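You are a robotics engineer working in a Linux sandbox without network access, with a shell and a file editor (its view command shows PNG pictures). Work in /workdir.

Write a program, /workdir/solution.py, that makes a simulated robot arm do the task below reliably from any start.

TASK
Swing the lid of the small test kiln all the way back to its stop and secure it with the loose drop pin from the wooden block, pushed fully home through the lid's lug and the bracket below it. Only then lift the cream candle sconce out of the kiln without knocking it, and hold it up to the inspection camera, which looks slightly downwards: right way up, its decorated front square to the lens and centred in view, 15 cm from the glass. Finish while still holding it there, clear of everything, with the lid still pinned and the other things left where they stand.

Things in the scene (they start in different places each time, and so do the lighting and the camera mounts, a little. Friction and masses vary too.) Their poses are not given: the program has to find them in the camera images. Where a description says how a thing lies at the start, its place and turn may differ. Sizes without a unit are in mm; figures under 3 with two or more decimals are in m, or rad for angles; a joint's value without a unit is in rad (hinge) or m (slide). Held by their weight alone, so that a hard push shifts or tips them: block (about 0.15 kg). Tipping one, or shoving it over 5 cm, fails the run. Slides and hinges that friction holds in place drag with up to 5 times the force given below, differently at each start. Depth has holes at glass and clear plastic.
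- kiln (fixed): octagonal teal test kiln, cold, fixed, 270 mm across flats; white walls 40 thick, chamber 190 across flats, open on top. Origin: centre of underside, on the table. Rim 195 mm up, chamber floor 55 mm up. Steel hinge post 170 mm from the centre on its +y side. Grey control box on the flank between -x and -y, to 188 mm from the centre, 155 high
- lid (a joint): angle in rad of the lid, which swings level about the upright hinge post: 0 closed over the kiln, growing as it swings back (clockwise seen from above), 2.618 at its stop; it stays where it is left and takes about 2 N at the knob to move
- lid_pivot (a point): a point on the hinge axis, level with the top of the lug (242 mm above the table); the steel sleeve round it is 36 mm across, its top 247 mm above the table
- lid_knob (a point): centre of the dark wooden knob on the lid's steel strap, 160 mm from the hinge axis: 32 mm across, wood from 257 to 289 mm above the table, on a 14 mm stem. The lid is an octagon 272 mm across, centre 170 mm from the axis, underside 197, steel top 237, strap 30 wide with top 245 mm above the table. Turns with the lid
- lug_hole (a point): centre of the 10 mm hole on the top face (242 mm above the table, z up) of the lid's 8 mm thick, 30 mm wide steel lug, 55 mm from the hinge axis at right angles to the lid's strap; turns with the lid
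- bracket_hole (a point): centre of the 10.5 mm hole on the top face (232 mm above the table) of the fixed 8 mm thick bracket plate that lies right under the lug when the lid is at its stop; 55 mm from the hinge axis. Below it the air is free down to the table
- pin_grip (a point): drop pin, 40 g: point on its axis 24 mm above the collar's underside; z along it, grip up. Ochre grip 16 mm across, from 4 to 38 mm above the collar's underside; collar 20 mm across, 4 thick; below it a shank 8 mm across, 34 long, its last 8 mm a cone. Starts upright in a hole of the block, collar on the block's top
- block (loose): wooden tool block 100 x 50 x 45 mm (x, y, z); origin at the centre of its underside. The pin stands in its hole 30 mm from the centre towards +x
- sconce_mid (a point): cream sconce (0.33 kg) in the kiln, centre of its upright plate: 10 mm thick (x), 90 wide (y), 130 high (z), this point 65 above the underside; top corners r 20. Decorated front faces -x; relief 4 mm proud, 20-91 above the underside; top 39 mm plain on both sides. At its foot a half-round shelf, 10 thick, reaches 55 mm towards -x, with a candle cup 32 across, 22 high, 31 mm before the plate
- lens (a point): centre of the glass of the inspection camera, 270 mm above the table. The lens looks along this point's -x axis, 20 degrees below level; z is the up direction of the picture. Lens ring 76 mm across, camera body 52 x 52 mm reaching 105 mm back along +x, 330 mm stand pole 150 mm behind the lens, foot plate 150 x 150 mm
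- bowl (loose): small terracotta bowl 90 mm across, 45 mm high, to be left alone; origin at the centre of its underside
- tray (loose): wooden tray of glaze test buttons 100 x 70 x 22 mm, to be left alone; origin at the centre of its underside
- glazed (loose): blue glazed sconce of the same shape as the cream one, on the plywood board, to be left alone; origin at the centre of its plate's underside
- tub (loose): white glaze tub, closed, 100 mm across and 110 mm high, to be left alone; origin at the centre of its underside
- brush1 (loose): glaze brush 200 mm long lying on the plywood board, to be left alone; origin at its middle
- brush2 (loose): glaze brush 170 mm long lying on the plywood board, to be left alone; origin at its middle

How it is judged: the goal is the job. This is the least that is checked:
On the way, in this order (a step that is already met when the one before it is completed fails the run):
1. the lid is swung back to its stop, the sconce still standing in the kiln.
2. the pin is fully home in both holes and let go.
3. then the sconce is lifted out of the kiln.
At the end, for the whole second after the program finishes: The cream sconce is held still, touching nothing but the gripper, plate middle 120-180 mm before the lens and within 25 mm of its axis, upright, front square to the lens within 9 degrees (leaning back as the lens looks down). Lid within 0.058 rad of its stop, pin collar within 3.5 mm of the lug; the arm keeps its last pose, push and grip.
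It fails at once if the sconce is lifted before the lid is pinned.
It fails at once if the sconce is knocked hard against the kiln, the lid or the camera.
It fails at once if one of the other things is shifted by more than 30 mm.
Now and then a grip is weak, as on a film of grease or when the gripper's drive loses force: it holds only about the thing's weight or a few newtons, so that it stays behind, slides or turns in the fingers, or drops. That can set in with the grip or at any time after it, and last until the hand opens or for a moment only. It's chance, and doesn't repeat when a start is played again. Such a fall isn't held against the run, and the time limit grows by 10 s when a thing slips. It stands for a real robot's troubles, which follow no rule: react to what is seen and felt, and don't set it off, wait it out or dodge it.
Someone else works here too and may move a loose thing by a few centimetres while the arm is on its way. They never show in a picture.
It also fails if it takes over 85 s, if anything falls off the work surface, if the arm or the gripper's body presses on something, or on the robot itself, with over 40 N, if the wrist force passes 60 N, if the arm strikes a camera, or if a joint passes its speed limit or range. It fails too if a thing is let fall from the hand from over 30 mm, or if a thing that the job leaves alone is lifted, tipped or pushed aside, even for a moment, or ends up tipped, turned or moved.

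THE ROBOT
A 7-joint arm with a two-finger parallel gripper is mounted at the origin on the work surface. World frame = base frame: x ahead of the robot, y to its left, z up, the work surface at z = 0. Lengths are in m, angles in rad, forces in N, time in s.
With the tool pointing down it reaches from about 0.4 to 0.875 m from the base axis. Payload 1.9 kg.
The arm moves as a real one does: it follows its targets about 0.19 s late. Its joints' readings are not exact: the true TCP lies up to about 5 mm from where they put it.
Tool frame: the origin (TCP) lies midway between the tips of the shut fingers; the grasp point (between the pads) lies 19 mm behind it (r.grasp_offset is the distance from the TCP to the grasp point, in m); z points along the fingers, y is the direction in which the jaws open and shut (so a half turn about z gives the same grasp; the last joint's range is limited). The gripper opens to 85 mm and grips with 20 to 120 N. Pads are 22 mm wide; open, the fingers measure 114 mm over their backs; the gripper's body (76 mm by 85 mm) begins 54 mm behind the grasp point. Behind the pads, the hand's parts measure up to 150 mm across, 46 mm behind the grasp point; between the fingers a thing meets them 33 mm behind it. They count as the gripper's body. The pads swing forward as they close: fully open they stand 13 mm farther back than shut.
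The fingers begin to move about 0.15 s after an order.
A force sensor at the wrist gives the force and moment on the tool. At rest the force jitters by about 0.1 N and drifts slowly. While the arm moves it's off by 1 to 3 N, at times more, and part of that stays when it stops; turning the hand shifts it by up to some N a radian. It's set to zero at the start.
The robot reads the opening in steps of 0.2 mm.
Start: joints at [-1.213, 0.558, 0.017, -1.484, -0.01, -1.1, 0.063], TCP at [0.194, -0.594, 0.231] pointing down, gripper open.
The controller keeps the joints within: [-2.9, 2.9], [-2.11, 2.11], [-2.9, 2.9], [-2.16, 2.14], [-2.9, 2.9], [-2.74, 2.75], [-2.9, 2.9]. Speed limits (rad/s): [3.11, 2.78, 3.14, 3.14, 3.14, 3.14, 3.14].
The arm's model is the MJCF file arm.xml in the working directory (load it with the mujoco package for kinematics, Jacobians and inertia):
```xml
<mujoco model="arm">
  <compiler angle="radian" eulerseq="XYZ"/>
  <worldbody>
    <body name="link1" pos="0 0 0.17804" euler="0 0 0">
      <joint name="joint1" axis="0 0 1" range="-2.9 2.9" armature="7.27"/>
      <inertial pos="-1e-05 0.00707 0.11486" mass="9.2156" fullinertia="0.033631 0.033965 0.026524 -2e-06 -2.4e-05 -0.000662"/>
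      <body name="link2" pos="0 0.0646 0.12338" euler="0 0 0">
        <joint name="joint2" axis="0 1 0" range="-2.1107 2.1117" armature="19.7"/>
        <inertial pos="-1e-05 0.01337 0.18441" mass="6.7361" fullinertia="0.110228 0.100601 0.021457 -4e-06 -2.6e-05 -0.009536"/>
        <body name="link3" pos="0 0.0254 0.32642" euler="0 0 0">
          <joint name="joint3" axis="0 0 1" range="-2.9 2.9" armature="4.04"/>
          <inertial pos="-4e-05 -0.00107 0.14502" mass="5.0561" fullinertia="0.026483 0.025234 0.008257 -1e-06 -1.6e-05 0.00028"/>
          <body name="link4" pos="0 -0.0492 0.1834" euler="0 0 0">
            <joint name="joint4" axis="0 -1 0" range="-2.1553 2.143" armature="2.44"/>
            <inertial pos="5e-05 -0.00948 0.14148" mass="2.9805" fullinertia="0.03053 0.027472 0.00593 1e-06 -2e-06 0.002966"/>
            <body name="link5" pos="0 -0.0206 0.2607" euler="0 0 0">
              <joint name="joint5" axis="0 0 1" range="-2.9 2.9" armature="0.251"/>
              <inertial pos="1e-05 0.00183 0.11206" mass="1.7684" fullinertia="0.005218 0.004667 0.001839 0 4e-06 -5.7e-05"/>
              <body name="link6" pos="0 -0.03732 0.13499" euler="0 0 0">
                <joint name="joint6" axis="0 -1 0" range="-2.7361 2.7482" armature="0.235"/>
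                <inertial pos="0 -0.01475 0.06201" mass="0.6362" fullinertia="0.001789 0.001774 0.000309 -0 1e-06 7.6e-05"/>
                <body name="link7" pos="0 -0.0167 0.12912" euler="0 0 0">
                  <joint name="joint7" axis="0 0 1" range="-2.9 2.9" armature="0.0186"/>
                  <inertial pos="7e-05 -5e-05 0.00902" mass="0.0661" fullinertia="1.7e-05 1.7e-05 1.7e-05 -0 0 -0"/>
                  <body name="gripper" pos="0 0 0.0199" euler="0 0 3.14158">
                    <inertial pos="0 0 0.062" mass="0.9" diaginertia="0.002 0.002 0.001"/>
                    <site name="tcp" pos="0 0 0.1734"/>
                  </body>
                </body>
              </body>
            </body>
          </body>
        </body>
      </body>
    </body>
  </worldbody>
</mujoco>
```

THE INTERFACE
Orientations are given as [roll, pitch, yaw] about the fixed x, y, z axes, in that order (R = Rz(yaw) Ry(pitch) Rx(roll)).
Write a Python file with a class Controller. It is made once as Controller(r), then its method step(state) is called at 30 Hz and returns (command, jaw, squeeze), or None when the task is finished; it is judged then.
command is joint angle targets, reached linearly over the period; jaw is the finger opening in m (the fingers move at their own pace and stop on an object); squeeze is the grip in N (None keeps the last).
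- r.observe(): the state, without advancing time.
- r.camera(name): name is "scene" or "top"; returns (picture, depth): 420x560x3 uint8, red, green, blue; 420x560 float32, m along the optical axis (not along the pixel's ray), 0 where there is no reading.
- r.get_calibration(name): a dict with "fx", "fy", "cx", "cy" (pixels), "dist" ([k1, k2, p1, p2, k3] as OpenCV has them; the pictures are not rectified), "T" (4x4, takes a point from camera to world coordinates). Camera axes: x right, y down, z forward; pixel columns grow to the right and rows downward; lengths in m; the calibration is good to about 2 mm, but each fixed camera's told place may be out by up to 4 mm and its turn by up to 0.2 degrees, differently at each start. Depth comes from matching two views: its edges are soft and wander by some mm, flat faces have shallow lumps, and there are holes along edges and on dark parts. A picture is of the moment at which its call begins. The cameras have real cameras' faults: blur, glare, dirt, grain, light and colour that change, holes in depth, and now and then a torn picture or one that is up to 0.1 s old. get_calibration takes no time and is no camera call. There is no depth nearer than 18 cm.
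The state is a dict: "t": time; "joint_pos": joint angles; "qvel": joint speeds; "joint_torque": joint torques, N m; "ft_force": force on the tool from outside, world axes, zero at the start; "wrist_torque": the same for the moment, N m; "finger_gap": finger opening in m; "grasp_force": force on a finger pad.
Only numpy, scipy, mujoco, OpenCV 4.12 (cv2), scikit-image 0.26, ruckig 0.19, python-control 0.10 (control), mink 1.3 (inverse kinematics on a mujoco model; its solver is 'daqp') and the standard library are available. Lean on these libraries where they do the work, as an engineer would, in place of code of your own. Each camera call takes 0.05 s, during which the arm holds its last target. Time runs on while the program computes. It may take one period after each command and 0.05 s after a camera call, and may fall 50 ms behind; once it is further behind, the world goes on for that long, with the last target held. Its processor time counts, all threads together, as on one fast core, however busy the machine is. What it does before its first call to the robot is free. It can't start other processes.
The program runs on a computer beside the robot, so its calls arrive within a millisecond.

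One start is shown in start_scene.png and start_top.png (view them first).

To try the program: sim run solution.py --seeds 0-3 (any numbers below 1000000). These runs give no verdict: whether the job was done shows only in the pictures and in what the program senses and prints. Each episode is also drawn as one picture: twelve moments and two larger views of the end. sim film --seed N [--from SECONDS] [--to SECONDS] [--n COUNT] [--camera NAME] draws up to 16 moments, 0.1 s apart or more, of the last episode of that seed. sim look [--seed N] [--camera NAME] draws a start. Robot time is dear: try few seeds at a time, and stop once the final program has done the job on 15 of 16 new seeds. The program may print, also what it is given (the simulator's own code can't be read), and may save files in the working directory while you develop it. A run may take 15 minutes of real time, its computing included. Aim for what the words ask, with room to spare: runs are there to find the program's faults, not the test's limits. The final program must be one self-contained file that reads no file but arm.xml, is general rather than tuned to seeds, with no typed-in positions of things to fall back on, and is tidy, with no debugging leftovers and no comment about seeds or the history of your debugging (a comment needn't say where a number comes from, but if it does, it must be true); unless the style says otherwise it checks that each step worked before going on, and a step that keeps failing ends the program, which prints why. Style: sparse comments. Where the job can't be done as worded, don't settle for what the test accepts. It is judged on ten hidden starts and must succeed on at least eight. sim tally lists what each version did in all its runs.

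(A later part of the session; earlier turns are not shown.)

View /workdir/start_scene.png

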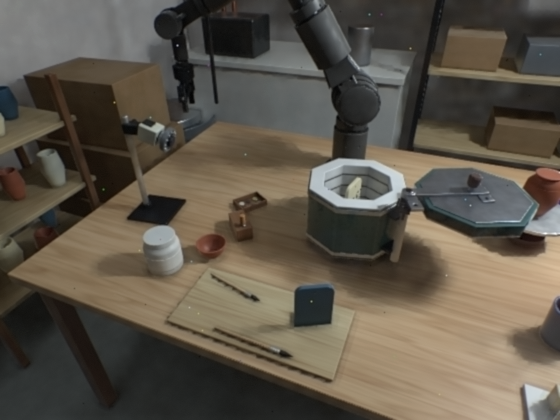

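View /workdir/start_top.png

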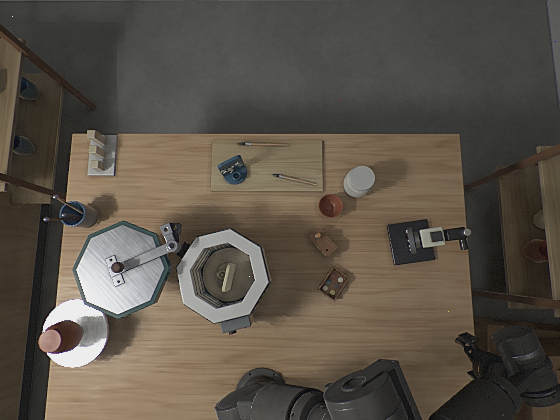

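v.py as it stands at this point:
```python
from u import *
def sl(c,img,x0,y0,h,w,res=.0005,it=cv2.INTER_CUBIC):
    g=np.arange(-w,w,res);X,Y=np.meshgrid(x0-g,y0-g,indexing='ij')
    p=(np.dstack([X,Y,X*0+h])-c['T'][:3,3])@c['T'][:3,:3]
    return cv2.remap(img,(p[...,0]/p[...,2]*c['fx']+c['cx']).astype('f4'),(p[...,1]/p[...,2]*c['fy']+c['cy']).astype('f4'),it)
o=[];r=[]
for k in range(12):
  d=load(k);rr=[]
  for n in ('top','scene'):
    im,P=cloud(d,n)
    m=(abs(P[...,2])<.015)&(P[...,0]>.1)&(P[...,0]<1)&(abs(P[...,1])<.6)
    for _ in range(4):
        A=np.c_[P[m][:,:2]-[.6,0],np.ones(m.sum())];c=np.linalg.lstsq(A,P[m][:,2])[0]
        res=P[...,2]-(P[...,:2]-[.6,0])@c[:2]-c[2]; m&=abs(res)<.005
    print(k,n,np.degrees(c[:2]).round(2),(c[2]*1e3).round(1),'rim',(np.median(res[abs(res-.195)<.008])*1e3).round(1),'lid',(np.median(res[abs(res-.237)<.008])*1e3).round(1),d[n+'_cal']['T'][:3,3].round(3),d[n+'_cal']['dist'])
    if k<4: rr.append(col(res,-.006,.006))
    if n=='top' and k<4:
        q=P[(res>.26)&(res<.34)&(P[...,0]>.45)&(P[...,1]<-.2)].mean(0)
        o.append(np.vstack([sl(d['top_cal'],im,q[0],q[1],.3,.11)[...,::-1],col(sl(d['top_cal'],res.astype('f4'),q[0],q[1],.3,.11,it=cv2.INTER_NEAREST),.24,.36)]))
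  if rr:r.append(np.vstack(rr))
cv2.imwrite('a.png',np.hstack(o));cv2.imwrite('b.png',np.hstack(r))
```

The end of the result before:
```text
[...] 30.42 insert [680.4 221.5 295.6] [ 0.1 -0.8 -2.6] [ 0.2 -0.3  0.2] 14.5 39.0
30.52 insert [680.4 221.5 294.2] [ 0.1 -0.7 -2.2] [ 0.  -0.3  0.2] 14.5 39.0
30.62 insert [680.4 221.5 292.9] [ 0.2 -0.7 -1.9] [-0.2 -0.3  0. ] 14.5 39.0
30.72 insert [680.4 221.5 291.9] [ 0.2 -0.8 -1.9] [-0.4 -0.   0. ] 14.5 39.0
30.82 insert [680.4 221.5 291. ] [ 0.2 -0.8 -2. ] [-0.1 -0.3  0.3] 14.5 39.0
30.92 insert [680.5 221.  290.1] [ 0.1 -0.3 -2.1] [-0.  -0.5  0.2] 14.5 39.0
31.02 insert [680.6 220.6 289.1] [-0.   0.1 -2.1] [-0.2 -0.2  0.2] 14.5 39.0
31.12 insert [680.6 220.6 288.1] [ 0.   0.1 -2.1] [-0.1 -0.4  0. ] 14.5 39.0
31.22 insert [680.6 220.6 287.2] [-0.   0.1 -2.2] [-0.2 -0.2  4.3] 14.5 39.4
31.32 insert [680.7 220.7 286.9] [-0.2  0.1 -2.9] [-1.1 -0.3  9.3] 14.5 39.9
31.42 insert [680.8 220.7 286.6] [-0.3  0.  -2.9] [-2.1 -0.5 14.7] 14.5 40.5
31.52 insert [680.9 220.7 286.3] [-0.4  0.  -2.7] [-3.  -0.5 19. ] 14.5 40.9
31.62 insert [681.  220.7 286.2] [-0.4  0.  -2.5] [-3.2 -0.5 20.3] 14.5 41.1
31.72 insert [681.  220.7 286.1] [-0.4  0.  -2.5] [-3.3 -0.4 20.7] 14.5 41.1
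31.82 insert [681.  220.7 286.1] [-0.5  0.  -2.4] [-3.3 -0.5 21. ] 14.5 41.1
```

View /workdir/pics/film_13_0.png

```bash
cd /workdir; cat > v.py <<'E'
import pickle,numpy as np,cv2
P=pickle.load(open('log.pkl','rb'))[1]
a=np.hstack([np.vstack([p[0][0],p[1][0]]) for p in P[:3]])
b=np.hstack([cv2.resize(P[i][1][0][150:243,350:443],(560,560),interpolation=cv2.INTER_CUBIC) for i in (2,3)]+[cv2.resize(P[2][1][1][150:243,350:443]*-800+800,(560,560),interpolation=0).clip(0,255).astype('u1')[...,None].repeat(3,2)])
cv2.imwrite('a.png',np.vstack([a,b])[...,::-1])
E
python v.py
```

View /workdir/a.png

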